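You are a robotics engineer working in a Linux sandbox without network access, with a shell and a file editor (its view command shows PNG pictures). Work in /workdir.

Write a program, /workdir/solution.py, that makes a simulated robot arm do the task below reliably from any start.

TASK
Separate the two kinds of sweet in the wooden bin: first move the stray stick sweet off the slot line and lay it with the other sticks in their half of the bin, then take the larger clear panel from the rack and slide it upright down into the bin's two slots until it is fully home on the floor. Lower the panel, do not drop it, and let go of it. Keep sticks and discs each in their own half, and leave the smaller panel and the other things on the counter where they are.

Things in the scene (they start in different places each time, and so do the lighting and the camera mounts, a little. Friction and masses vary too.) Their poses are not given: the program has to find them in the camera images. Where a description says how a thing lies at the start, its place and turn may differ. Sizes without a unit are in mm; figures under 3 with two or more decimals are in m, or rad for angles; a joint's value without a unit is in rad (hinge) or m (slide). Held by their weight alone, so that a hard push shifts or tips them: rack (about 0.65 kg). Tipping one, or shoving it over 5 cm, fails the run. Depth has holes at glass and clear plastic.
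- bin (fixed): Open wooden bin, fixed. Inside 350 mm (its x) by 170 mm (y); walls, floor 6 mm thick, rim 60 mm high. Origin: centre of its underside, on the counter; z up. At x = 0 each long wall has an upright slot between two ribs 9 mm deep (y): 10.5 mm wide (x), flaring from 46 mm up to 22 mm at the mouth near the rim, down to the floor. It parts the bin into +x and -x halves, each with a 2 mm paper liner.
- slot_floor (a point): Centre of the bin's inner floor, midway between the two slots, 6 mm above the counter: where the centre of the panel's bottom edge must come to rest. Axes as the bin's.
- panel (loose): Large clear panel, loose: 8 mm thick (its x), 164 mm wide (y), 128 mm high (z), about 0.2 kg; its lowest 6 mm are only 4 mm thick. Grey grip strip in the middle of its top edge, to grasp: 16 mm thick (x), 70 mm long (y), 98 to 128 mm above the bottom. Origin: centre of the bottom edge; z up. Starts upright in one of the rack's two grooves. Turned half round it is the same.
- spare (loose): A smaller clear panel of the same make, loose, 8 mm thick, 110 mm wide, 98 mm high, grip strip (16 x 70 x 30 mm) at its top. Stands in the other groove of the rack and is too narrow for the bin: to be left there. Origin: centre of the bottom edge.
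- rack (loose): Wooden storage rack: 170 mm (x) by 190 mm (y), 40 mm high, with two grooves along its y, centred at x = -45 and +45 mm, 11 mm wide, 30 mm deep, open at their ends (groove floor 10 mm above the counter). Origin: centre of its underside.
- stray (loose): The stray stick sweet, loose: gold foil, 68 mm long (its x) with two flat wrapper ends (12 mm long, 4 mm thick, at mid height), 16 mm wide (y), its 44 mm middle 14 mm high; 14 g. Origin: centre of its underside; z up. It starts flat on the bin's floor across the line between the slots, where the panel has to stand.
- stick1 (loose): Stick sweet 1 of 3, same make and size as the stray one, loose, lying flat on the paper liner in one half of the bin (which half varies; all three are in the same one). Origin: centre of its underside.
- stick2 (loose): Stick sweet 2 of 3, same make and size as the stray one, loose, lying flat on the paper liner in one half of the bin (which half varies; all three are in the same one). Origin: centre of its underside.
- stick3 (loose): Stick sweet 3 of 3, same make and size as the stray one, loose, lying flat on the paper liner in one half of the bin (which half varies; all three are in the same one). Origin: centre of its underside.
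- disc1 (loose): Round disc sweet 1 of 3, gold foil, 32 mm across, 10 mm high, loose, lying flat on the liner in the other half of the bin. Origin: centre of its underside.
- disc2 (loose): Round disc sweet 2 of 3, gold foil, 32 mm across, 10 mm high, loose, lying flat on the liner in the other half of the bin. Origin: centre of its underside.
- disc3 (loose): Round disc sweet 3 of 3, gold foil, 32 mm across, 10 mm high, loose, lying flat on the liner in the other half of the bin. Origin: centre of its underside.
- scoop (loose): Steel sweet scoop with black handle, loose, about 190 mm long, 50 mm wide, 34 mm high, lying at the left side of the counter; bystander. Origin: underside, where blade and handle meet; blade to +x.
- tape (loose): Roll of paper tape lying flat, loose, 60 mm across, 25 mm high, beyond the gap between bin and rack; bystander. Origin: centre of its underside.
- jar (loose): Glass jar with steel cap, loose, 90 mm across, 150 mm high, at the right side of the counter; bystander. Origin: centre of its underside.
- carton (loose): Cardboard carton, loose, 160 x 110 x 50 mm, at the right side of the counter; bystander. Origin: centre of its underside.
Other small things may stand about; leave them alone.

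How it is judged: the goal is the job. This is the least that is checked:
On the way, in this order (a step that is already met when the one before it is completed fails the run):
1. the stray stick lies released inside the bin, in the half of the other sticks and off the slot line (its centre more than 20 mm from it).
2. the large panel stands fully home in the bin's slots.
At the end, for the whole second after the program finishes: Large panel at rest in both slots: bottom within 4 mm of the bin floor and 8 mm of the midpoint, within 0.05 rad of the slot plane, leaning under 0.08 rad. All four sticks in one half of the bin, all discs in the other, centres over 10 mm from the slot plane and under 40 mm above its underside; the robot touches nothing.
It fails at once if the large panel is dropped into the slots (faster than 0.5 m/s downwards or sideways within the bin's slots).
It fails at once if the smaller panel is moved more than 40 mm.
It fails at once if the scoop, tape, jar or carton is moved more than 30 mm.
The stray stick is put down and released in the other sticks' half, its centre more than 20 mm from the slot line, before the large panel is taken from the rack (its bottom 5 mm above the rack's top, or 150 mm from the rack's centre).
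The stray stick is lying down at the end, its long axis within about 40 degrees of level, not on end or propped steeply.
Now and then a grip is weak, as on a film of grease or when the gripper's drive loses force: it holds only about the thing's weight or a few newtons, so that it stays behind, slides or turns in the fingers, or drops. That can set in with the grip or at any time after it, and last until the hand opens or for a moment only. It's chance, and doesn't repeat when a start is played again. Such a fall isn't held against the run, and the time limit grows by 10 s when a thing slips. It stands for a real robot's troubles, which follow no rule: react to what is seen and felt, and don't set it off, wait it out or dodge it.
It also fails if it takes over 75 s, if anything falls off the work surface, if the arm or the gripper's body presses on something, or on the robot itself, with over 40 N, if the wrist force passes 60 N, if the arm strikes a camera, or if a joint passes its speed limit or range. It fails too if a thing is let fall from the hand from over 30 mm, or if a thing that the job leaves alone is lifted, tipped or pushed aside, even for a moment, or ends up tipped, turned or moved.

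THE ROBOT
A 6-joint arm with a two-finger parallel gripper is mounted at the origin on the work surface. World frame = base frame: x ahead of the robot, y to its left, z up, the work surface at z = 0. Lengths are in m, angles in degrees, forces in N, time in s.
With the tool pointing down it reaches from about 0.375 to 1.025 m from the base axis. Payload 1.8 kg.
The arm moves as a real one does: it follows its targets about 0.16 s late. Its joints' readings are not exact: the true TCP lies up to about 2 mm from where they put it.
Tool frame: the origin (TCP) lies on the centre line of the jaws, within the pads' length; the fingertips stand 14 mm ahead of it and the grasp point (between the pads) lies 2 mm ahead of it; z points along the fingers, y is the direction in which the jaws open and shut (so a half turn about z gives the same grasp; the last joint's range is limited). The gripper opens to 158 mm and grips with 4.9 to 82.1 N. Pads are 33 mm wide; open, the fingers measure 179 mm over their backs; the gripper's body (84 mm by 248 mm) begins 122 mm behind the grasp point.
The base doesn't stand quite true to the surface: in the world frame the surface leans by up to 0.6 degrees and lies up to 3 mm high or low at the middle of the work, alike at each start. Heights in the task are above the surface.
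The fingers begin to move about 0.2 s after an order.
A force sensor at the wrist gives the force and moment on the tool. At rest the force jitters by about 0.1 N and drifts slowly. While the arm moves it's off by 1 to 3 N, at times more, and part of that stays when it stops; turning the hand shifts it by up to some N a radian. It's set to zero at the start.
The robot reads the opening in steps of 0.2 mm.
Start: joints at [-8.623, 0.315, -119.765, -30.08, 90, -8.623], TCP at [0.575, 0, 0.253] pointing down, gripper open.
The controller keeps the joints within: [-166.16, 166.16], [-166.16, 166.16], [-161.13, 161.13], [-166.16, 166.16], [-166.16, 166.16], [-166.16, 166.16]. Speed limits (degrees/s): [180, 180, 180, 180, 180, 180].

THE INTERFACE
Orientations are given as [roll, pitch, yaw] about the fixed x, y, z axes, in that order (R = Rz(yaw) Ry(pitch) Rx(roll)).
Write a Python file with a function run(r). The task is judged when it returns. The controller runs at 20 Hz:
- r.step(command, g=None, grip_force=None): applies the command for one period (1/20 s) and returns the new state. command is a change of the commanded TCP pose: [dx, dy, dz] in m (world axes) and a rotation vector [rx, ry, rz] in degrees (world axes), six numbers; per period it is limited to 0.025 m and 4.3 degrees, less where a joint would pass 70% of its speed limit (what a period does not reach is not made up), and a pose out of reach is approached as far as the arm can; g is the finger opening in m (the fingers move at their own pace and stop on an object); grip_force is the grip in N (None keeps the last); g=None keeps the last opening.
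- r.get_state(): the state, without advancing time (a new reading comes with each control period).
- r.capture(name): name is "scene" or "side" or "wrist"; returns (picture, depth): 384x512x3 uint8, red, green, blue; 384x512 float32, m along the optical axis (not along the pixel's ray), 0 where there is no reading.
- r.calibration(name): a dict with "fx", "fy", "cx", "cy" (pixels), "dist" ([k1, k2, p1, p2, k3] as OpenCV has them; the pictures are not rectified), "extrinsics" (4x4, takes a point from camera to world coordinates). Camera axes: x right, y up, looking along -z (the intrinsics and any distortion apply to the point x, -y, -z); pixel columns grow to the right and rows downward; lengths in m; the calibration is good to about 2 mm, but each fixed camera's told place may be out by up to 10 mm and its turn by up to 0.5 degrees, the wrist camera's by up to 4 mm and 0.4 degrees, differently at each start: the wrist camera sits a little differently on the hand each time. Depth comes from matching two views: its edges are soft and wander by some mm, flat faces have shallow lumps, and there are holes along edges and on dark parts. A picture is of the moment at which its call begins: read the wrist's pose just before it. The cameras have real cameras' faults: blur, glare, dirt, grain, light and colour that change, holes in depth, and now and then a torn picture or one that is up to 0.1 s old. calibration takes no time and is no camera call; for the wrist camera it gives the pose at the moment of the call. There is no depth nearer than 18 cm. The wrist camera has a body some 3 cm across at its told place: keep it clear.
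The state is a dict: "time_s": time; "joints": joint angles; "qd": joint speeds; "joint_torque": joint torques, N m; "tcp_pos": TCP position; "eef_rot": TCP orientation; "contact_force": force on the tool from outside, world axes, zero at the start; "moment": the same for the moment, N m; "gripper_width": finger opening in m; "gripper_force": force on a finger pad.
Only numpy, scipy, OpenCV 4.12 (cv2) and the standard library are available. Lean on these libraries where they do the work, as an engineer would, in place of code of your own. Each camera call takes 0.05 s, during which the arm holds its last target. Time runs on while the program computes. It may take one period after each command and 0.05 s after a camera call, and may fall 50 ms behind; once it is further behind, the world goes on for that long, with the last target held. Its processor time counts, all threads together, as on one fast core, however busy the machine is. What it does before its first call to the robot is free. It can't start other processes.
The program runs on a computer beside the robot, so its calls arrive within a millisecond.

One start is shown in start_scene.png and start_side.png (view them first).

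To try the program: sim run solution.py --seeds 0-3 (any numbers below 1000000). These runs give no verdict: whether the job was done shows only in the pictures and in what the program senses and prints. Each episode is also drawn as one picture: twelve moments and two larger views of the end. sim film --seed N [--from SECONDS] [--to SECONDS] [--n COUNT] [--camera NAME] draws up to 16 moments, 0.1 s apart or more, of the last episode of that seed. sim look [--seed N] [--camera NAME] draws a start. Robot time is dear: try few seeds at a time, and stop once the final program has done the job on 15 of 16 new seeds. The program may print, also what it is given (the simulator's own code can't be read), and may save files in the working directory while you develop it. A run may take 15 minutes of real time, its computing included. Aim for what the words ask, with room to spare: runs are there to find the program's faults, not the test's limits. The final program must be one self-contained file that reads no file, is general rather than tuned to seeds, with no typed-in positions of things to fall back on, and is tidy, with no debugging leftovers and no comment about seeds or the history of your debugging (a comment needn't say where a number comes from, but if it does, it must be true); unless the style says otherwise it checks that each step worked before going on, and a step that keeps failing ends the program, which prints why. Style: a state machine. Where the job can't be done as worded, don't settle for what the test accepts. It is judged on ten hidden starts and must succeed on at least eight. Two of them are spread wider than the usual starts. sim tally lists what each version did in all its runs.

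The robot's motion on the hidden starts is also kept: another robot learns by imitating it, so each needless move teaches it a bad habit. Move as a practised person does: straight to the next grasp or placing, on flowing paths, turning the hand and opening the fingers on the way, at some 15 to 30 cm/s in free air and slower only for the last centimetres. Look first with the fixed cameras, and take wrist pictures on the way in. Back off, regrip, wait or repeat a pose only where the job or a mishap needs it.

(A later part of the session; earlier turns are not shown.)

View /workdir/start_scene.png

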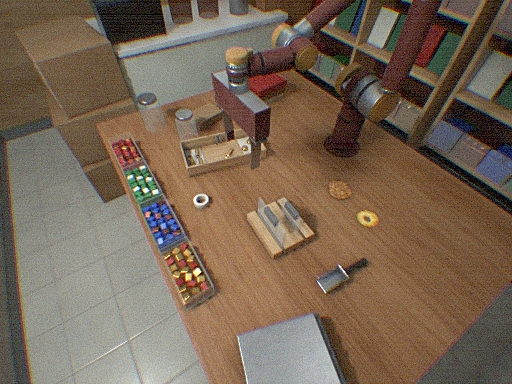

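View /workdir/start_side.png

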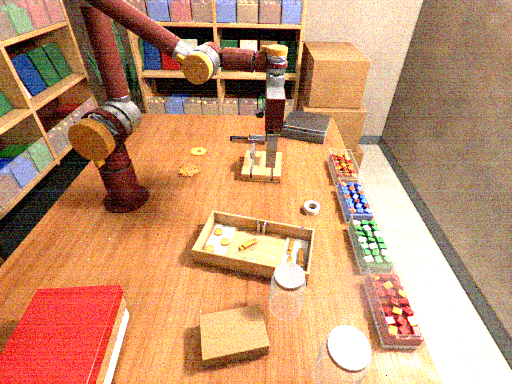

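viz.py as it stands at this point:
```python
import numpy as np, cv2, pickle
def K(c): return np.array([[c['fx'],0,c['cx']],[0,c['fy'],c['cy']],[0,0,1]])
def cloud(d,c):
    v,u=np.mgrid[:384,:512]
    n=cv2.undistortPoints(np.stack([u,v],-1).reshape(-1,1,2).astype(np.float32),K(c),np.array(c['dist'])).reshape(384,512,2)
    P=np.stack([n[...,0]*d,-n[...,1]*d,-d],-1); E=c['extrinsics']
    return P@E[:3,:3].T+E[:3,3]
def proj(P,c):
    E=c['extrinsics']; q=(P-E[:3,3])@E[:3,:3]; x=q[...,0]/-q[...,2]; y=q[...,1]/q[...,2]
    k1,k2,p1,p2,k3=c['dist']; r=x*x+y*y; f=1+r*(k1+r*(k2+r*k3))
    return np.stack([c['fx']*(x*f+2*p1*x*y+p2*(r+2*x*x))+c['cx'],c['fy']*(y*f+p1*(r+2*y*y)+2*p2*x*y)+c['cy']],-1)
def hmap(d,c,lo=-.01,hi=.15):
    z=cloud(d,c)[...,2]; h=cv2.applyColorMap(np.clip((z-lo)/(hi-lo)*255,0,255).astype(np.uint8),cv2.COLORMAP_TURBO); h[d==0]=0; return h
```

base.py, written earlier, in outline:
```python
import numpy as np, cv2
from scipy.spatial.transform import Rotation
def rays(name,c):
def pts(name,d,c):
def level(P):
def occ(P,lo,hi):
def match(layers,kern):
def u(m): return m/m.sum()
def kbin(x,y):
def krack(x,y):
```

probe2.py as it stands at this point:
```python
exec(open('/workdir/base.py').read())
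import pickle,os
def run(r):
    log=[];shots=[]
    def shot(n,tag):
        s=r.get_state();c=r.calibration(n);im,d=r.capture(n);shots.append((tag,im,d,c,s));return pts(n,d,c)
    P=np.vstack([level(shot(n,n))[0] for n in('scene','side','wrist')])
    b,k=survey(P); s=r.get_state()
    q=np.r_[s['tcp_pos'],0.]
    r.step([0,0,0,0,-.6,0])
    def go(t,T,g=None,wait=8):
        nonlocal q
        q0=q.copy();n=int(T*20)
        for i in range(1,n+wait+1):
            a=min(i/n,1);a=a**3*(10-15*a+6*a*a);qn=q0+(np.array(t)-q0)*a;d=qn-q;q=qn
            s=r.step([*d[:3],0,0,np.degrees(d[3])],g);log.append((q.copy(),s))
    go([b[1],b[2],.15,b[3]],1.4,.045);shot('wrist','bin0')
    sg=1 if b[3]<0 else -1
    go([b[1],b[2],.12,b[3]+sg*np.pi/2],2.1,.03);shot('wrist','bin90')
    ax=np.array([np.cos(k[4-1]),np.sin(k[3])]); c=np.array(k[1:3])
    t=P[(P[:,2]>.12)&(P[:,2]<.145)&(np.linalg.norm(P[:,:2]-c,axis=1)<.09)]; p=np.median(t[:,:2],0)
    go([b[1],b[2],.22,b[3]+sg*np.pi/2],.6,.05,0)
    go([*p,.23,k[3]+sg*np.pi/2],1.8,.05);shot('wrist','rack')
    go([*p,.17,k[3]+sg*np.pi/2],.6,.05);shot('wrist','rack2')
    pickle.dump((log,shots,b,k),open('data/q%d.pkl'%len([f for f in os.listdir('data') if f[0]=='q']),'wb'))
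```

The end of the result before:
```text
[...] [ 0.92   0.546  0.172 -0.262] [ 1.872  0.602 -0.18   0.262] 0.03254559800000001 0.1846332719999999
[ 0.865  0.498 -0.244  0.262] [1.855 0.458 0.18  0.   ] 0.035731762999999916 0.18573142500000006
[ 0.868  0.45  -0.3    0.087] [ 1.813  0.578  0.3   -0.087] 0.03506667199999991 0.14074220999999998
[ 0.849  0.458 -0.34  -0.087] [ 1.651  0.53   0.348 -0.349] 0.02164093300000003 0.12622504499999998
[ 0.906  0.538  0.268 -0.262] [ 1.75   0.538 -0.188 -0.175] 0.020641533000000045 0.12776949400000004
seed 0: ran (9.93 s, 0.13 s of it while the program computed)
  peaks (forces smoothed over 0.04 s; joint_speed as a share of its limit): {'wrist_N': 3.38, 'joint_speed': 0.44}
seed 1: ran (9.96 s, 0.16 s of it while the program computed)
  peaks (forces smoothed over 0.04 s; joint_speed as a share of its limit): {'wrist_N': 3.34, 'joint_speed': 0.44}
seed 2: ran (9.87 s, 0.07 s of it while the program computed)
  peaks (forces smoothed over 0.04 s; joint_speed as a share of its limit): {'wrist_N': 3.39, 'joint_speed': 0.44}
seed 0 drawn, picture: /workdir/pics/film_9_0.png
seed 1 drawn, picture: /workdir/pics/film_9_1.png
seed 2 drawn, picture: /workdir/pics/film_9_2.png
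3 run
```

```bash
cd /workdir; cat > v4.py <<'E'
from viz import *
np.set_printoptions(suppress=True,linewidth=200,precision=2)
rows=[]
for k in range(3):
    log,shots,b,kk=pickle.load(open(f'data/q{k}.pkl','rb'))
    rows.append(np.hstack([s[1][:300,60:460,::-1] for s in shots[3:]]))
    rows.append(np.hstack([hmap(s[2],s[3],0,.15 if 'rack' in s[0] else .07)[:300,60:460] for s in shots[3:]]))
    if k==0:
        for q,s in log[::2]: print(round(s['time_s'],2),q[:3]*1e3,(s['tcp_pos']-q[:3])*1e3,np.array([s['eef_rot'][0]%360-180,s['eef_rot'][1],s['eef_rot'][2]-np.degrees(q[3])]),s['contact_force'],s['moment'],round(s['gripper_width'],4))
cv2.imwrite('pics/a.png',np.vstack(rows))
E
python3 v4.py
```

View /workdir/pics/a.png

```text
0.38 [572.78   0.45 248.29] [ 0.11 -0.17  0.08] [0.09 0.64 0.  ] [-0.88 -0.16 -0.26] [-0.01  0.07 -0.02] 0.1579
0.48 [572.51   2.16 247.31] [ 2.94 -2.39  3.38] [-0.02 -0.    0.15] [ 0.38 -0.64  0.39] [-0.06 -0.01  0.02] 0.1579
0.58 [571.64   7.71 244.12] [ 4.34 -7.66  7.49] [-0.03 -0.41  0.51] [-0.86  0.05 -0.09] [ 0.02  0.02 -0.02] 0.1514
0.68 [570.02  18.14 238.15] [  4.69 -15.28  11.08] [-0.07 -0.47  0.87] [-1.12 -0.7   0.21] [-0.1   0.02 -0.  ] 0.1253
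0.78 [567.63  33.42 229.4 ] [  5.78 -21.86  16.8 ] [-0.06 -0.7   1.46] [-1.16 -1.23  0.38] [-0.09  0.05 -0.  ] 0.0959
0.88 [564.61  52.75 218.32] [  7.65 -27.78  22.99] [-0.03 -1.    2.05] [-0.7  -1.5   0.23] [-0.06  0.02  0.01] 0.0659
0.98 [561.18  74.73 205.73] [  8.34 -32.38  25.72] [ 0.02 -0.98  2.48] [-1.27 -1.84 -1.34] [-0.07  0.07 -0.01] 0.0478
1.08 [557.61  97.64 192.6 ] [  8.8  -34.54  27.03] [ 0.09 -0.95  2.73] [-0.16  1.31  0.95] [-0.05  0.04 -0.01] 0.0453
1.18 [554.18 119.62 180.01] [  8.9  -33.99  26.87] [ 0.17 -0.91  2.75] [ 0.7  -1.01  0.16] [-0.02  0.05 -0.01] 0.0451
1.28 [551.16 138.95 168.93] [  8.4  -30.86  25.07] [ 0.24 -0.85  2.56] [-1.6   0.3   0.23] [ 0.01  0.05 -0.01] 0.0449
1.38 [548.77 154.23 160.18] [  7.48 -25.47  21.98] [ 0.29 -0.79  2.17] [0.88 2.28 0.06] [0.04 0.05 0.  ] 0.0449
1.48 [547.15 164.66 154.21] [  6.26 -18.67  18.  ] [ 0.3  -0.74  1.64] [0.63 1.13 0.34] [ 0.05  0.06 -0.  ] 0.0449
1.58 [546.28 170.21 151.02] [  5.   -11.45  13.75] [ 0.3  -0.7   1.04] [-0.29  1.46 -0.02] [ 0.06  0.06 -0.  ] 0.0449
1.68 [546.01 171.93 150.04] [ 4.06 -5.31 10.06] [ 0.26 -0.72  0.51] [-0.26  0.46 -0.59] [0.05 0.04 0.  ] 0.0449
1.78 [546. 172. 150.] [ 3.33 -1.92  7.2 ] [ 0.17 -0.71  0.16] [-0.83  0.56 -0.75] [0.02 0.03 0.  ] 0.0449
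1.88 [546. 172. 150.] [ 2.94 -0.91  5.81] [ 0.1  -0.68  0.02] [ 0.35 -0.14 -0.32] [0.01 0.03 0.  ] 0.0449
1.98 [546. 172. 150.] [ 2.84 -0.65  5.26] [ 0.07 -0.68 -0.02] [ 0.26 -0.26 -0.11] [-0.    0.03  0.01] 0.0449
2.08 [546. 172. 150.] [ 2.62 -0.58  4.82] [ 0.04 -0.65 -0.03] [ 0.11 -0.25 -0.14] [-0.01  0.03 -0.01] 0.0449
2.23 [546. 172. 150.] [ 2.4  -0.48  4.44] [ 0.02 -0.62 -0.03] [ 0.1   0.04 -0.21] [-0.01  0.03  0.  ] 0.0449
2.33 [546.  172.  149.9] [ 2.32 -0.41  4.41] [ 0.01 -0.61 -0.3 ] [ 0.26  0.2  -0.19] [-0.01  0.04  0.  ] 0.0449
2.43 [546.   172.   149.58] [ 2.29 -0.36  4.63] [ 0.01 -0.61 -1.2 ] [ 0.23 -0.08 -0.46] [-0.    0.03  0.  ] 0.0385
2.53 [546.   172.   148.94] [ 2.29 -0.37  5.02] [ 0.   -0.61 -2.32] [-0.86 -0.3   0.13] [-0.02  0.03  0.  ] 0.031
2.63 [546.   172.   147.92] [ 2.27 -0.36  5.52] [-0.01 -0.62 -3.78] [ 0.11 -0.26 -0.02] [-0.01  0.03 -0.01] 0.0301
2.73 [546.   172.   146.51] [ 2.26 -0.37  6.08] [-0.04 -0.62 -5.44] [ 0.7   0.51 -1.1 ] [ 0.    0.04 -0.  ] 0.0301
2.83 [546.   172.   144.72] [ 2.25 -0.36  6.66] [-0.07 -0.63 -7.1 ] [0.28 0.65 0.12] [-0.01  0.05 -0.01] 0.0301
2.93 [546.   172.   142.61] [ 2.22 -0.37  7.18] [-0.12 -0.63 -8.63] [0.16 0.51 0.2 ] [-0.01  0.03 -0.01] 0.0301
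3.03 [546.   172.   140.23] [ 2.19 -0.38  7.62] [-0.19 -0.62 -9.92] [ 0.43 -0.98  1.82] [-0.01  0.05 -0.  ] 0.0301
3.13 [546.   172.   137.66] [ 2.09 -0.07  7.95] [ -0.2  -0.6 -10.9] [-0.3   0.05 -0.  ] [-0.03  0.03 -0.  ] 0.0301
3.23 [546. 172. 135.] [1.98 0.3  8.14] [ -0.2   -0.57 -11.5 ] [ 0.5  -0.84 -0.46] [-0.    0.04 -0.  ] 0.0301
3.33 [546.   172.   132.34] [1.86 0.71 8.19] [ -0.19  -0.54 -11.68] [ 0.2  -0.97 -0.81] [ 0.01  0.05 -0.01] 0.0301
3.43 [546.   172.   129.77] [1.75 1.06 8.09] [ -0.18  -0.51 -11.44] [-0.58  0.03  1.43] [-0.01  0.05  0.03] 0.0301
3.53 [546.   172.   127.39] [1.64 1.42 7.87] [ -0.17  -0.49 -10.79] [ 0.61 -0.17 -1.69] [-0.01  0.05  0.  ] 0.0301
3.63 [546.   172.   125.28] [1.55 1.71 7.5 ] [-0.15 -0.47 -9.77] [-1.7  -0.41 -1.86] [-0.01  0.04  0.02] 0.0301
3.73 [546.   172.   123.49] [1.48 1.95 7.04] [-0.13 -0.45 -8.43] [-0.75 -0.49  0.23] [-0.01  0.06 -0.01] 0.0301
3.83 [546.   172.   122.08] [1.42 2.15 6.5 ] [-0.12 -0.44 -6.86] [ 0.16 -0.59  0.46] [-0.03  0.06  0.02] 0.0301
3.93 [546.   172.   121.06] [1.39 2.29 5.92] [-0.1  -0.43 -5.17] [-1.35  0.17 -0.92] [-0.    0.06  0.02] 0.0301
4.03 [546.   172.   120.42] [1.36 2.39 5.35] [-0.09 -0.42 -3.47] [-1.3  -0.07  0.52] [-0.02  0.08  0.01] 0.0301
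4.13 [546.  172.  120.1] [1.35 2.45 4.84] [-0.08 -0.42 -1.93] [-0.63 -1.96 -0.21] [-0.02  0.06  0.01] 0.0301
4.23 [546. 172. 120.] [1.32 2.66 4.45] [-0.06 -0.45 -0.7 ] [-0.62 -0.89  0.16] [-0.02  0.05  0.02] 0.0301
4.33 [546. 172. 120.] [1.33 2.54 4.25] [-0.04 -0.51 -0.04] [-1.06 -0.25 -0.11] [-0.02  0.07  0.01] 0.0301
4.43 [546. 172. 120.] [1.69 1.49 4.23] [-0.03 -0.54  0.1 ] [-1.06 -0.32 -0.17] [-0.04  0.06 -0.01] 0.0301
4.53 [546. 172. 120.] [1.95 0.63 4.21] [-0.02 -0.56  0.09] [-0.6  -0.13 -0.36] [-0.04  0.05  0.03] 0.0301
4.63 [546. 172. 120.] [2.1  0.05 4.18] [-0.01 -0.57  0.04] [-0.64 -0.26 -0.13] [-0.03  0.06  0.01] 0.0301
4.78 [546.   172.   120.51] [ 2.23 -0.41  3.65] [-0.   -0.59 -0.  ] [-0.9  -0.43 -0.2 ] [-0.02  0.08  0.  ] 0.0301
4.88 [546.   172.   130.35] [ 2.26 -0.5  -6.19] [-0.   -0.59 -0.01] [-0.84 -0.41 -0.06] [-0.02  0.06 -0.  ] 0.0301
4.98 [546.   172.   154.66] [ -1.04  -1.47 -28.95] [ 0.42 -0.39 -0.06] [ 0.3  -1.18 -2.02] [-0.12  0.05 -0.01] 0.0365
5.08 [546.   172.   185.34] [ -3.38  -1.39 -44.44] [ 0.77 -0.28 -0.03] [-1.36 -0.6  -4.64] [-0.    0.12  0.01] 0.0483
5.18 [546.   172.   209.65] [ -0.34  -0.92 -40.18] [ 0.39 -0.44 -0.03] [-0.67 -3.37 -1.4 ] [-0.02  0.03 -0.  ] 0.0498
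5.28 [546.   172.   219.49] [  1.89  -0.69 -22.17] [ 0.01 -0.58 -0.02] [ 0.44 -1.8   1.  ] [-0.07  0.04  0.03] 0.0499
5.38 [546.02 171.93 220.  ] [ 2.71 -0.28 -5.32] [-0.2  -0.69 -0.02] [-0.91  0.18  1.97] [0.01 0.04 0.  ] 0.0499
5.48 [546.53 170.3  220.05] [ 0.64  0.95 -0.9 ] [ 0.06 -0.57 -0.16] [-1.06 -0.93  0.43] [-0.04  0.07  0.02] 0.0499
5.58 [548.26 164.83 220.22] [-1.81  5.48 -0.34] [ 0.27 -0.5  -0.49] [-1.33  0.06 -0.02] [ 0.02  0.08 -0.01] 0.0499
5.68 [551.65 154.09 220.54] [-3.17 12.46  1.  ] [ 0.2  -0.54 -1.04] [-0.34  1.22  0.93] [0.05 0.08 0.03] 0.0499
5.78 [556.88 137.5  221.04] [-5.12 20.64  1.87] [ 0.12 -0.57 -1.75] [-0.58 -1.07  0.97] [0.06 0.07 0.02] 0.0499
5.88 [563.93 115.18 221.71] [-7.7  29.18  2.08] [ 0.09 -0.58 -2.49] [-0.97 -0.84  1.4 ] [ 0.07  0.09 -0.01] 0.0499
5.98 [572.56  87.8  222.53] [-10.08  37.27   3.18] [-0.03 -0.63 -3.2 ] [0.52 1.03 0.82] [0.08 0.09 0.01] 0.0499
6.08 [582.44  56.49 223.47] [-11.31  44.09   5.31] [-0.28 -0.67 -3.78] [-0.81  1.86  0.31] [0.08 0.09 0.01] 0.0499
6.18 [593.1   22.69 224.48] [-12.77  48.68   5.32] [-0.29 -0.62 -4.23] [-1.92 -0.25  2.01] [0.03 0.09 0.02] 0.0499
6.28 [604.03 -11.95 225.52] [-13.51  51.07   5.19] [-0.28 -0.58 -4.47] [-3.57 -0.84  0.74] [0.01 0.08 0.02] 0.0499
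6.38 [614.69 -45.74 226.53] [-13.33  50.9    5.27] [-0.28 -0.55 -4.51] [-1.07 -1.32 -0.11] [-0.03  0.07  0.  ] 0.0499
6.48 [624.57 -77.05 227.47] [-12.53  48.19   5.25] [-0.26 -0.53 -4.33] [-2.86 -2.   -0.4 ] [-0.05  0.07  0.  ] 0.0499
6.58 [ 633.21 -104.43  228.29] [-11.07  43.17   5.28] [-0.24 -0.52 -3.95] [-2.52 -2.94 -0.67] [-0.07  0.06  0.02] 0.0499
6.68 [ 640.25 -126.76  228.96] [-9.09 36.21  5.3 ] [-0.22 -0.52 -3.39] [ 2.21 -1.87  1.46] [-0.1   0.05  0.  ] 0.0499
6.78 [ 645.48 -143.35  229.46] [-6.74 27.94  5.33] [-0.2  -0.52 -2.71] [-1.06 -2.51 -0.76] [-0.13  0.04  0.01] 0.0499
6.88 [ 648.87 -154.09  229.78] [-4.22 19.18  5.36] [-0.19 -0.53 -1.97] [ 0.42 -1.7   2.16] [-0.15  0.03  0.01] 0.0499
6.98 [ 650.6  -159.56  229.95] [-1.81 10.91  5.42] [-0.18 -0.55 -1.25] [-0.2  -1.49  0.64] [-0.13  0.03  0.01] 0.0499
7.08 [ 651.11 -161.19  230.  ] [0.24 4.43 5.38] [-0.16 -0.57 -0.64] [-0.47 -1.35  0.46] [-0.13  0.02 -0.  ] 0.0499
7.18 [ 651.13 -161.26  230.  ] [1.44 1.31 4.9 ] [-0.11 -0.62 -0.24] [-1.04 -0.72  0.35] [-0.07  0.06 -0.  ] 0.0499
7.28 [ 651.13 -161.26  230.  ] [1.91 0.7  4.5 ] [-0.08 -0.66 -0.06] [-0.64 -0.66 -0.25] [-0.05  0.05 -0.  ] 0.0499
7.38 [ 651.13 -161.26  230.  ] [2.11 0.47 4.39] [-0.05 -0.64  0.01] [-0.76 -0.66 -0.02] [-0.03  0.06  0.  ] 0.0499
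7.48 [ 651.13 -161.26  230.  ] [2.2  0.28 4.32] [-0.03 -0.62  0.03] [-0.74 -0.62 -0.16] [-0.03  0.04  0.01] 0.0499
7.63 [ 651.13 -161.26  229.69] [2.26 0.14 4.53] [-0.01 -0.61  0.03] [-0.79 -0.73 -0.1 ] [-0.05  0.06 -0.01] 0.0499
7.73 [ 651.13 -161.26  223.79] [ 2.32  0.15 10.24] [-0.   -0.62  0.04] [-0.92 -0.33  0.26] [-0.04  0.07  0.01] 0.0499
7.83 [ 651.13 -161.26  209.2 ] [ 2.99 -0.11 22.62] [ 0.03 -0.63  0.04] [-1.05 -0.14  0.83] [-0.03  0.11 -0.01] 0.0499
7.93 [ 651.13 -161.26  190.8 ] [ 5.12 -1.03 32.37] [-0.27 -0.42  0.04] [-0.74  1.39  3.5 ] [-0.04  0.   -0.02] 0.0499
8.03 [ 651.13 -161.26  176.21] [ 3.15 -0.83 28.21] [ 0.04 -0.63 -0.01] [-1.18 -1.71 -1.21] [-0.05  0.08 -0.  ] 0.0499
8.13 [ 651.13 -161.26  170.31] [ 1.93 -0.45 17.03] [ 0.23 -0.78 -0.02] [-1.51 -1.18 -1.1 ] [-0.06  0.07  0.01] 0.0499
8.23 [ 651.13 -161.26  170.  ] [ 1.5  -0.45  7.23] [ 0.27 -0.8  -0.03] [-1.1  -0.65 -0.76] [-0.06  0.07  0.02] 0.0499
8.33 [ 651.13 -161.26  170.  ] [ 2.32 -0.61  5.13] [ 0.09 -0.68 -0.02] [-0.78 -1.49 -0.01] [-0.03  0.08  0.01] 0.0499
8.43 [ 651.13 -161.26  170.  ] [ 3.18 -1.02  5.74] [-0.08 -0.54 -0.02] [-1.11 -1.1   0.37] [-0.04  0.07  0.01] 0.0499
8.53 [ 651.13 -161.26  170.  ] [ 2.76 -0.8   5.17] [-0.06 -0.57 -0.02] [-0.92 -0.46 -0.31] [-0.03  0.07  0.  ] 0.0499
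```

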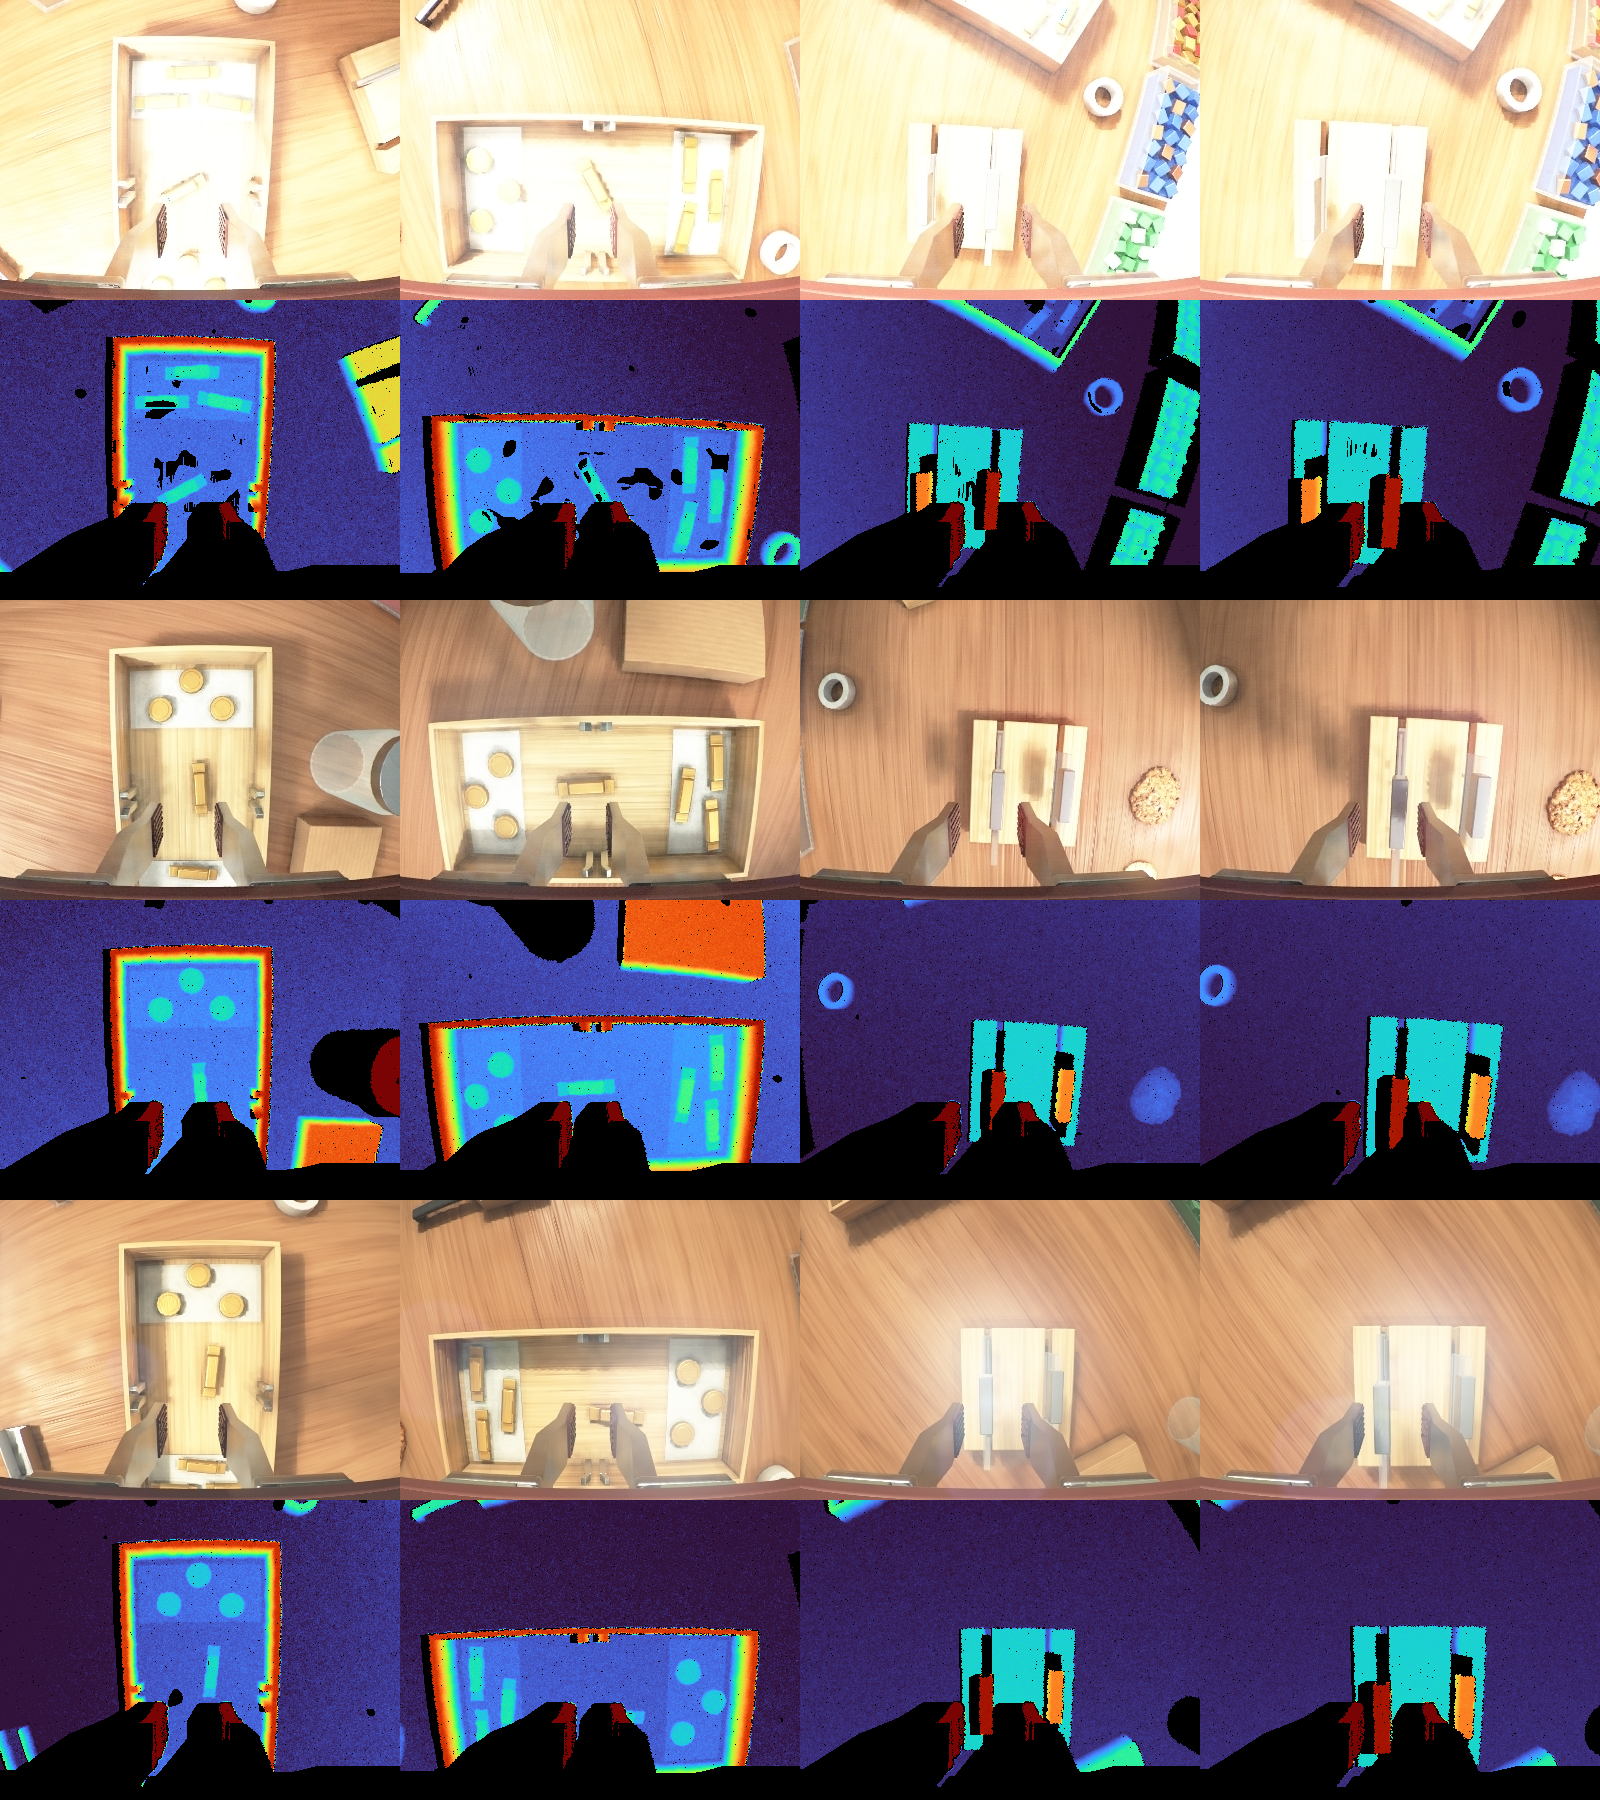

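```bash
cd /workdir; cat > v5.py <<'E'
from base import *; import pickle,time
np.set_printoptions(suppress=True,linewidth=200,precision=2)
def loc(P,p):
    c,s=np.cos(p[2]),np.sin(p[2]); Q=P.copy(); Q[...,:2]=(P[...,:2]-p[:2])@np.array([[c,-s],[s,c]]); return Q
def fit(P,eye,p):
    p=np.array(p,float); Q=loc(P,p); P=P[(abs(Q[:,0])<.22)&(abs(Q[:,1])<.13)&(P[:,2]>.028)&(P[:,2]<.066)]
    H=np.array([.178,.088])
    for tol in(.025,.015,.008,.006,.005,.005):
        Q=loc(P,p);e=loc(eye,p); ax=(abs(Q[:,:2])-H).argmax(1); i=np.arange(len(Q)); v=Q[i,ax]; sg=np.sign(v); al=Q[i,1-ax]
        rim=Q[:,2]>.056
        tg=sg*H[ax]+np.where(rim,0,.003*np.sign(e[ax]-sg*H[ax])); res=v-tg
        ok=(abs(res)<tol)&((ax==0)|(abs(al)>.022))&(abs(al)<H[1-ax]-.008)
        J=np.c_[ax==0,ax==1,np.where(ax==0,-al,al)]
        d=np.linalg.lstsq(J[ok],res[ok],rcond=None)[0]; c,s=np.cos(p[2]),np.sin(p[2]); p+=[c*d[0]-s*d[1],s*d[0]+c*d[1],d[2]]
    info=[(int(m.sum()),round(float(res[m].mean()*1e3),1) if m.any() else 0) for a in(0,1) for g in(-1,1) for rr in(0,1) for m in[ok&(ax==a)&(sg==g)&(rim==rr)]]
    return p,info
ims=[]
for k in range(3):
    log,shots,b,kk=pickle.load(open(f'data/q{k}.pkl','rb'));row=[]
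    for tag,im,d,c,s in shots:
        P,pl=level(pts(tag if tag in('scene','side') else 'wrist',d,c))
        if 'rack' not in tag:
            p,info=fit(P,c['extrinsics'][:3,3].copy(),b[1:]); print(tag,p[:2]*1e3,round(np.degrees(p[2]),2),np.degrees(pl[:2]),round((pl@[.55,0,1])*1e3,1),info)
        else:
            Q=loc(P,np.array(kk[1:])); m=(abs(Q[:,0])<.07)&(abs(Q[:,1])<.09)&(abs(Q[:,2]-.138)<.008)
            ctr,sz,a=cv2.minAreaRect((P[m][:,:2]*1e3).astype(np.float32)); print(tag,np.array(ctr),np.array(sz),a,np.median(P[m][:,2]),np.percentile(Q[m][:,1]*1e3,[1,5,50,95,99]))
        if tag not in('scene','side'):
            Rt=Rotation.from_euler('xyz',s['eef_rot'],degrees=True).as_matrix(); Q=(pts('wrist',d,c)-s['tcp_pos'])@Rt*1e3; w=s['gripper_width']*500
            Q=Q[(Q[:,2]<30)&(abs(Q[:,0])<50)]
            print('    fingers',[ (int(m.sum()),round(float(np.median(Q[m,1]-g*w)),2)) for g in(-1,1) for m in[(abs(Q[:,1]-g*w)<6)&(abs(Q[:,0])<10)&(Q[:,2]<8)&(Q[:,2]>-40)]])
            I=np.zeros((500,400,3),np.uint8)
            for g,col in((-1,(0,255,0)),(1,(0,0,255))):
                q=Q[Q[:,1]*g>0]
                for x,y,z in q:
                    cv2.circle(I,(int(100+x*4),int(280+z*5)),0,col); cv2.circle(I,(int(300+(y*g-w)*4),int(280+z*5)),0,col)
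            cv2.line(I,(0,350),(400,350),(99,99,99));cv2.line(I,(300,0),(300,500),(99,99,99));cv2.line(I,(166,0),(166,500),(99,99,99));cv2.line(I,(34,0),(34,500),(99,99,99))
            if tag!='rack2':row.append(I)
    ims.append(np.hstack(row))
cv2.imwrite('pics/a.png',np.vstack(ims))
E
python3 v5.py
```

View /workdir/pics/a.png

```text
scene [542.72 174.63] -16.85 [-0.84  0.11] 6.0 [(115, 0.5), (15, 2.7), (61, -1.7), (7, 0.6), (292, 0.1), (40, 1.6), (317, -0.5), (53, 1.4)]
side [547.5  170.85] -16.48 [-0.87  0.03] 2.1 [(82, 0.4), (1, 2.5), (39, -0.6), (11, 0.8), (322, 0.2), (23, -2.0), (240, -0.1), (3, -1.5)]
wrist [551.49 173.23] -16.46 [-0.34 -0.  ] 4.1 [(194, 0.6), (6, 2.5), (130, 0.1), (251, -0.7), (399, 0.3), (513, 0.0), (929, 0.3), (448, -1.0)]
    fingers [(621, 0.51), (615, 1.37)]
bin0 [551.44 174.21] -16.51 [-0.19 -0.  ] 3.2 [(0, 0), (0, 0), (1049, 0.3), (786, -0.5), (792, -0.1), (754, 0.8), (790, 0.1), (666, -0.8)]
    fingers [(232, 0.2), (30, 1.61)]
bin90 [553.03 172.6 ] -16.5 [-0.99 -1.46] 11.8 [(1861, -0.2), (347, 0.8), (1822, 0.2), (212, -1.2), (228, -0.2), (0, 0), (420, 0.5), (1082, -0.2)]
    fingers [(178, 0.21), (2, 0.95)]
rack [ 653.04 -164.45] [15.99 69.24] 11.010449409484863 0.1379559 [-31.26 -28.4    3.12  32.67  35.68]
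    fingers [(239, 0.16), (51, 1.68)]
rack2 [ 653.41 -164.66] [16.02 70.95] 11.010790824890137 0.13798426 [-31.05 -27.97   4.05  33.82  36.49]
    fingers [(242, 0.33), (51, 1.66)]
scene [ 494.88 -246.37] 15.57 [-0.44  0.01] -7.6 [(0, 0), (0, 0), (102, -0.2), (18, 1.3), (127, -0.1), (16, 2.3), (133, -0.3), (15, 1.2)]
side [ 493.63 -249.28] 15.36 [-0.72 -0.29] -5.9 [(86, -1.4), (21, 1.0), (116, 1.1), (37, -0.7), (520, 0.2), (122, -1.6), (469, 0.4), (58, -1.6)]
wrist [ 494.14 -243.4 ] 15.36 [-0.38 -0.25] 3.9 [(0, 0), (0, 0), (113, -0.7), (281, 0.4), (1039, -0.5), (414, 1.1), (250, -0.4), (210, 0.6)]
    fingers [(617, -3.17), (601, -2.42)]
bin0 [ 491.91 -245.  ] 15.45 [-0.48 -0.31] 3.6 [(0, 0), (0, 0), (977, 0.3), (793, -0.4), (834, 0.1), (863, 0.9), (778, -0.3), (724, -0.9)]
    fingers [(241, -3.33), (11, -2.19)]
bin90 [ 496.4  -246.11] 15.6 [-0.71  0.62] 10.3 [(1813, -0.1), (297, 1.4), (1550, 0.1), (567, -0.6), (315, -0.4), (1351, 0.1), (289, -0.0), (0, 0)]
    fingers [(212, -3.5), (0, nan)]
rack [502.3  181.96] [69.59 16.  ] 86.68657684326172 0.13785885 [-32.35 -30.27  -8.67  20.38  33.74]
    fingers [(275, -3.31), (30, -2.37)]
rack2 [491.77 182.19] [69.17 36.83] 87.04219055175781 0.13786343 [-32.34 -30.23  -4.22  28.3   33.47]
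    fingers [(267, -3.41), (26, -2.14)]
scene [541.57 187.95] -13.92 [-0.5   0.23] -7.4 [(122, 0.0), (15, 3.4), (66, -0.9), (19, 1.0), (286, -0.3), (49, 1.8), (339, -0.3), (59, 1.4)]
side [550.67 183.74] -14.18 [-0.09 -0.  ] 2.6 [(64, 0.6), (7, 3.8), (45, -1.3), (1, 2.8), (307, 0.0), (17, -2.6), (196, 0.1), (15, -0.9)]
wrist [545.39 176.91] -14.23 [-0.27 -0.48] 2.2 [(84, 0.1), (0, 0), (129, 0.6), (320, -0.3), (439, 0.2), (612, -0.0), (898, 0.3), (460, -0.8)]
    fingers [(621, 0.3), (616, 1.09)]
bin0 [544.67 178.69] -14.32 [-0.25 -0.47] 2.9 [(0, 0), (0, 0), (987, 0.4), (783, -0.5), (985, -0.1), (930, 0.7), (708, -0.2), (713, -0.6)]
    fingers [(229, -0.11), (34, 1.23)]
bin90 [547.09 177.29] -14.24 [-0.48 -1.36] 9.4 [(1617, -0.3), (286, 0.7), (1694, 0.4), (298, -0.8), (9, -0.3), (0, 0), (299, 1.1), (1039, -0.5)]
    fingers [(184, -0.33), (6, 0.38)]
rack [ 388.72 -247.78] [70.47 15.36] 54.99458312988281 0.13790593 [-42.2  -39.38  -7.79  22.69  24.9 ]
    fingers [(237, -0.19), (51, 1.29)]
rack2 [ 389.18 -247.02] [69.45 16.03] 55.54960632324219 0.13800696 [-41.49 -38.7   -6.65  22.6   25.01]
    fingers [(264, 0.17), (52, 1.12)]
numpy/_core/fromnumeric.py:3860: RuntimeWarning: Mean of empty slice.
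  return _methods._mean(a, axis=axis, dtype=dtype,
numpy/_core/_methods.py:144: RuntimeWarning: invalid value encountered in scalar divide
  ret = ret.dtype.type(ret / rcount)
```

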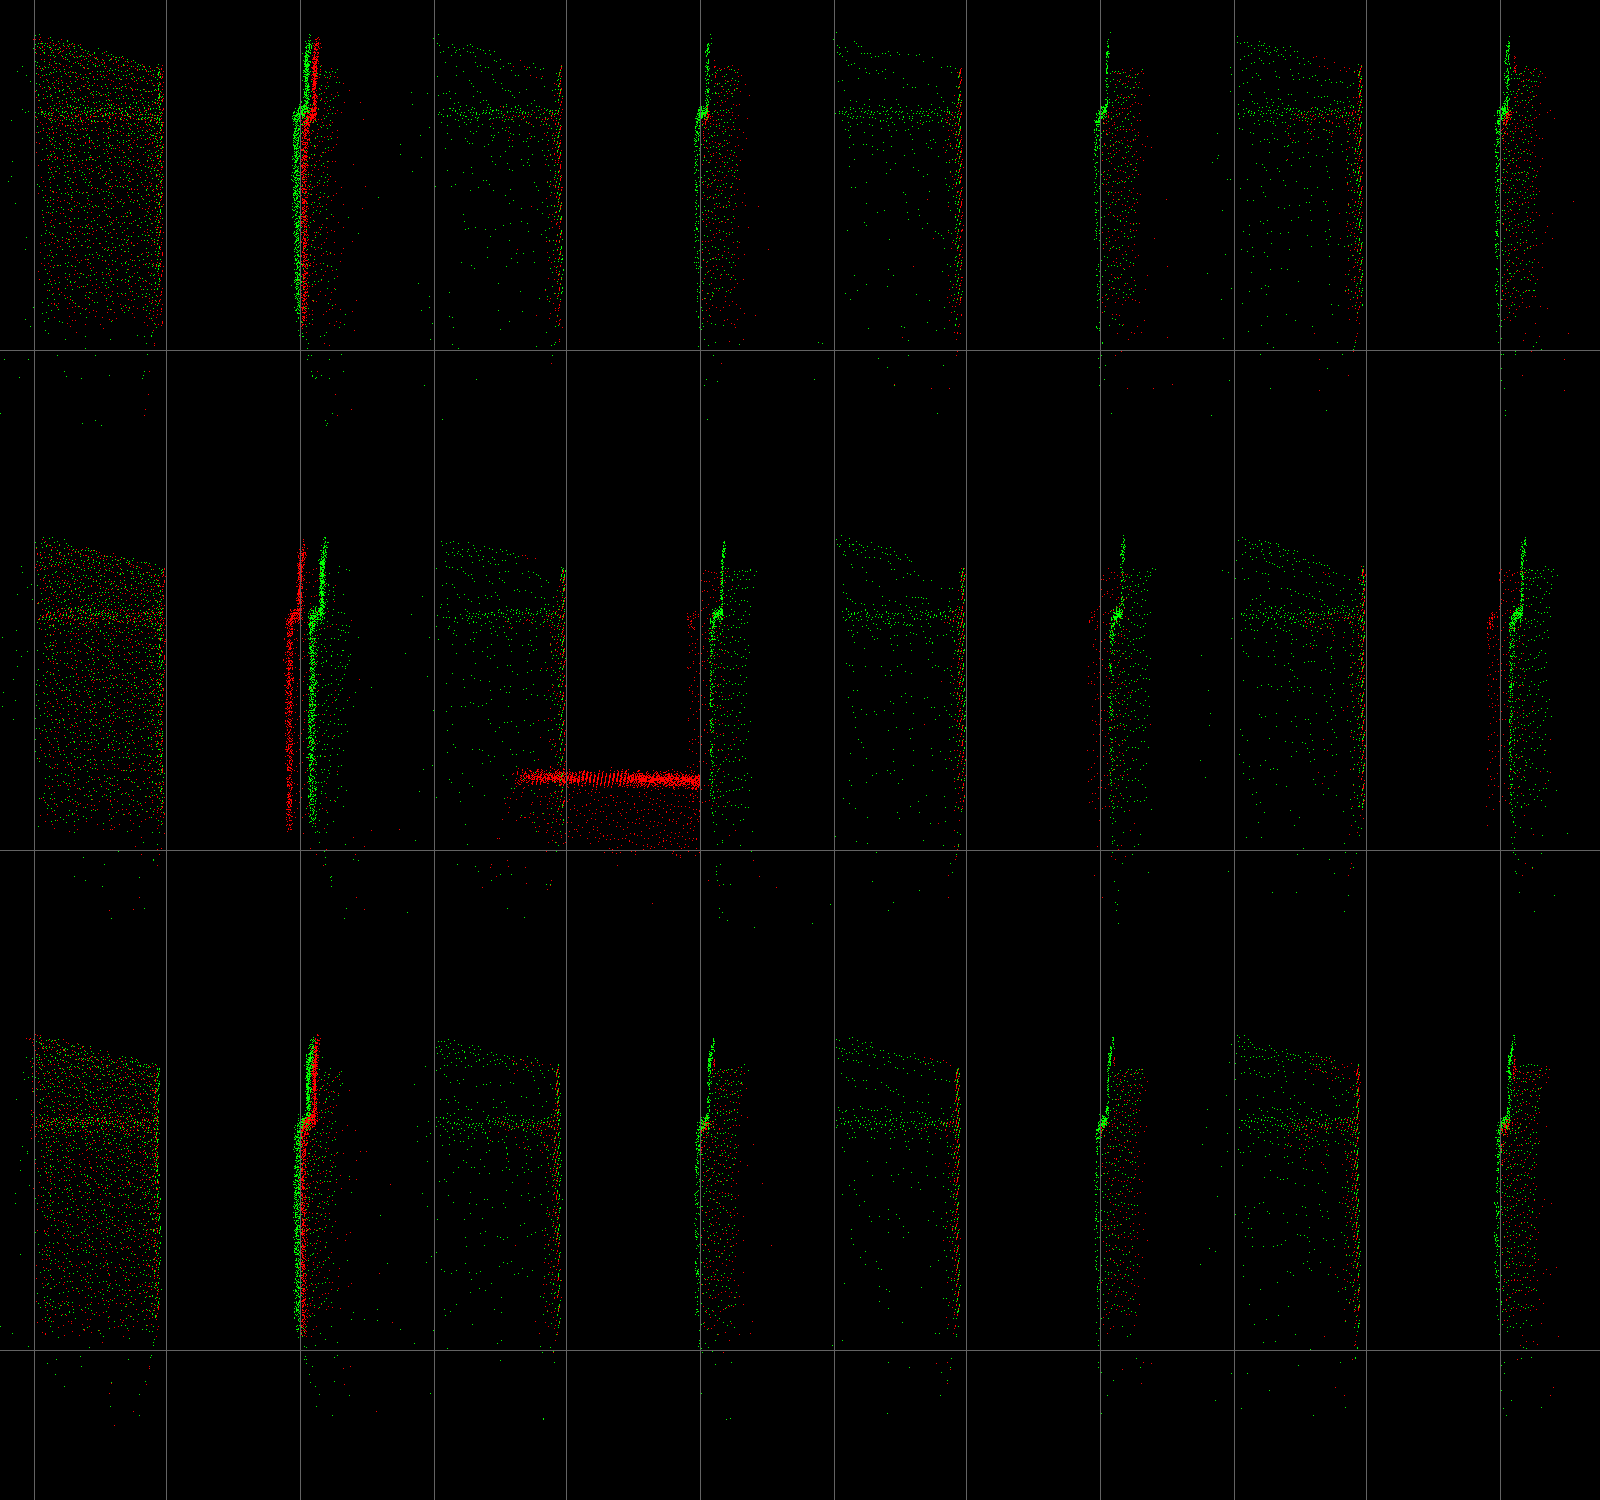

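```bash
cd /workdir; cat > probe3.py <<'E'
exec(open('/workdir/base.py').read())
np.set_printoptions(suppress=True,linewidth=200,precision=2)
def run(r):
    s=r.get_state();c=r.calibration('wrist');im,d=r.capture('wrist');P=pts('wrist',d,c);_,pl=level(P)
    Rt=Rotation.from_euler('xyz',s['eef_rot'],degrees=True).as_matrix(); Q=(P-s['tcp_pos'])@Rt; w=s['gripper_width']/2
    Q=Q[(Q[:,2]<.02)&(abs(Q[:,0])<.03)&(abs(abs(Q[:,1])-w)<.016)]
    dy=np.mean([np.median(Q[(Q[:,1]*g>0)&(abs(Q[:,0])<.008)&(abs(Q[:,2]+.012)<.014),1]) for g in(-1,1)])
    o=abs(Q[:,1]-dy)-w
    dx=np.median(Q[(o>.004)&(o<.009)&(abs(Q[:,2]+.02)<.015),0])
    F=(abs(Q[:,0]-dx+.016)<.011)&(o<.004); zs=np.arange(-.044,-.024,.0002)
    face=np.median(o[F&(Q[:,2]>-.026)])
    e=[np.sum((o[F]>face+.001)!=(Q[F,2]<z)) for z in zs]
    print('dx dy step face',dx*1e3,dy*1e3,zs[np.argmin(e)]*1e3,face*1e3,'table',pl@[.575,0,1]*1e3)
    n=30
    for i in range(n):
        a=lambda t:t*t*(3-2*t); s=r.step([0,0,-.228*(a((i+1)/n)-a(i/n)),0,0,0],0.0)
    for i in range(8): s=r.step([0]*6)
    f0=s['contact_force'][2]
    for i in range(60):
        s=r.step([0,0,-.0004,0,0,0]); 
        if s['tcp_pos'][2]<.02: print(s['tcp_pos']*1e3,s['contact_force'],s['gripper_width'],s['gripper_force'])
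        if s['contact_force'][2]-f0>5:break
    for i in range(8): s=r.step([0]*6);print('hold',s['tcp_pos']*1e3,s['contact_force'],s['joints'])
E
sim run probe3.py --seeds 4
```

```text
seed 4: ran (5.0 s)
  peaks (forces smoothed over 0.04 s; joint_speed as a share of its limit): {'wrist_N': 24.48, 'joint_speed': 0.21}
  printed:
    dx dy step face 17.99548468500431 -0.10111640618566675 -28.40000000000009 0.24986539458084905 table -0.5968994205577121
    [575.02  -0.03  19.67] [ 0.05 -0.21 -0.12] 0.0005369999999999999 0.0
    [575.03  -0.02  19.28] [-0.09  0.09  0.22] 0.0005369999999999999 0.0
    [575.02  -0.02  18.88] [-0.27 -0.12  0.05] 0.0005369999999999999 0.0
    [575.03  -0.03  18.48] [0.1  0.17 0.01] 0.0005369999999999999 0.0
    [575.02  -0.02  18.08] [0.16 0.23 0.41] 0.0005369999999999999 0.0
    [575.02  -0.03  17.68] [0.05 0.55 0.08] 0.0005369999999999999 0.0
    [575.02  -0.03  17.28] [ 0.03  0.22 -0.18] 0.0005369999999999999 0.0
    [575.03  -0.02  16.88] [-0.08 -0.13 -0.36] 0.0005369999999999999 0.0
    [575.02  -0.02  16.48] [-0.16 -0.07 -0.  ] 0.0005369999999999999 0.0
    [575.03  -0.03  16.09] [0.02 0.04 0.33] 0.0005369999999999999 0.0
    [575.02  -0.03  15.68] [ 0.39 -0.1   0.04] 0.0005369999999999999 0.0
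    [575.02  -0.02  15.28] [0.04 0.29 0.26] 0.0005369999999999999 0.38654590694932267
    [575.05  -0.02  15.24] [-3.29  0.49  5.88] 0.0005369999999999999 2.5561188241044874
    hold [575.06  -0.02  15.19] [-8.11  1.52 14.65] [  -8.61   28.55 -130.34  -68.96   89.96   -8.61]
    hold [575.06  -0.03  15.18] [-11.44   1.78  20.37] [  -8.61   28.56 -130.36  -69.01   89.97   -8.6 ]
    hold [575.05  -0.02  15.17] [-11.49   1.57  20.39] [  -8.6    28.57 -130.37  -69.05   89.96   -8.61]
    hold [575.05  -0.02  15.18] [-11.92   1.72  20.67] [  -8.61   28.57 -130.38  -69.07   89.96   -8.6 ]
    hold [575.06  -0.02  15.18] [-12.24   1.77  21.05] [  -8.6    28.57 -130.38  -69.08   89.96   -8.6 ]
    hold [575.06  -0.02  15.18] [-12.13   1.76  21.16] [  -8.6    28.57 -130.38  -69.08   89.96   -8.6 ]
    hold [575.06  -0.02  15.18] [-12.3    1.73  21.04] [  -8.61   28.57 -130.38  -69.08   89.96   -8.6 ]
    hold [575.05  -0.02  15.18] [-12.22   1.79  21.12] [  -8.6    28.57 -130.38  -69.09   89.96   -8.6 ]
seed 4 drawn, picture: /workdir/pics/film_10_4.png
1 run
```

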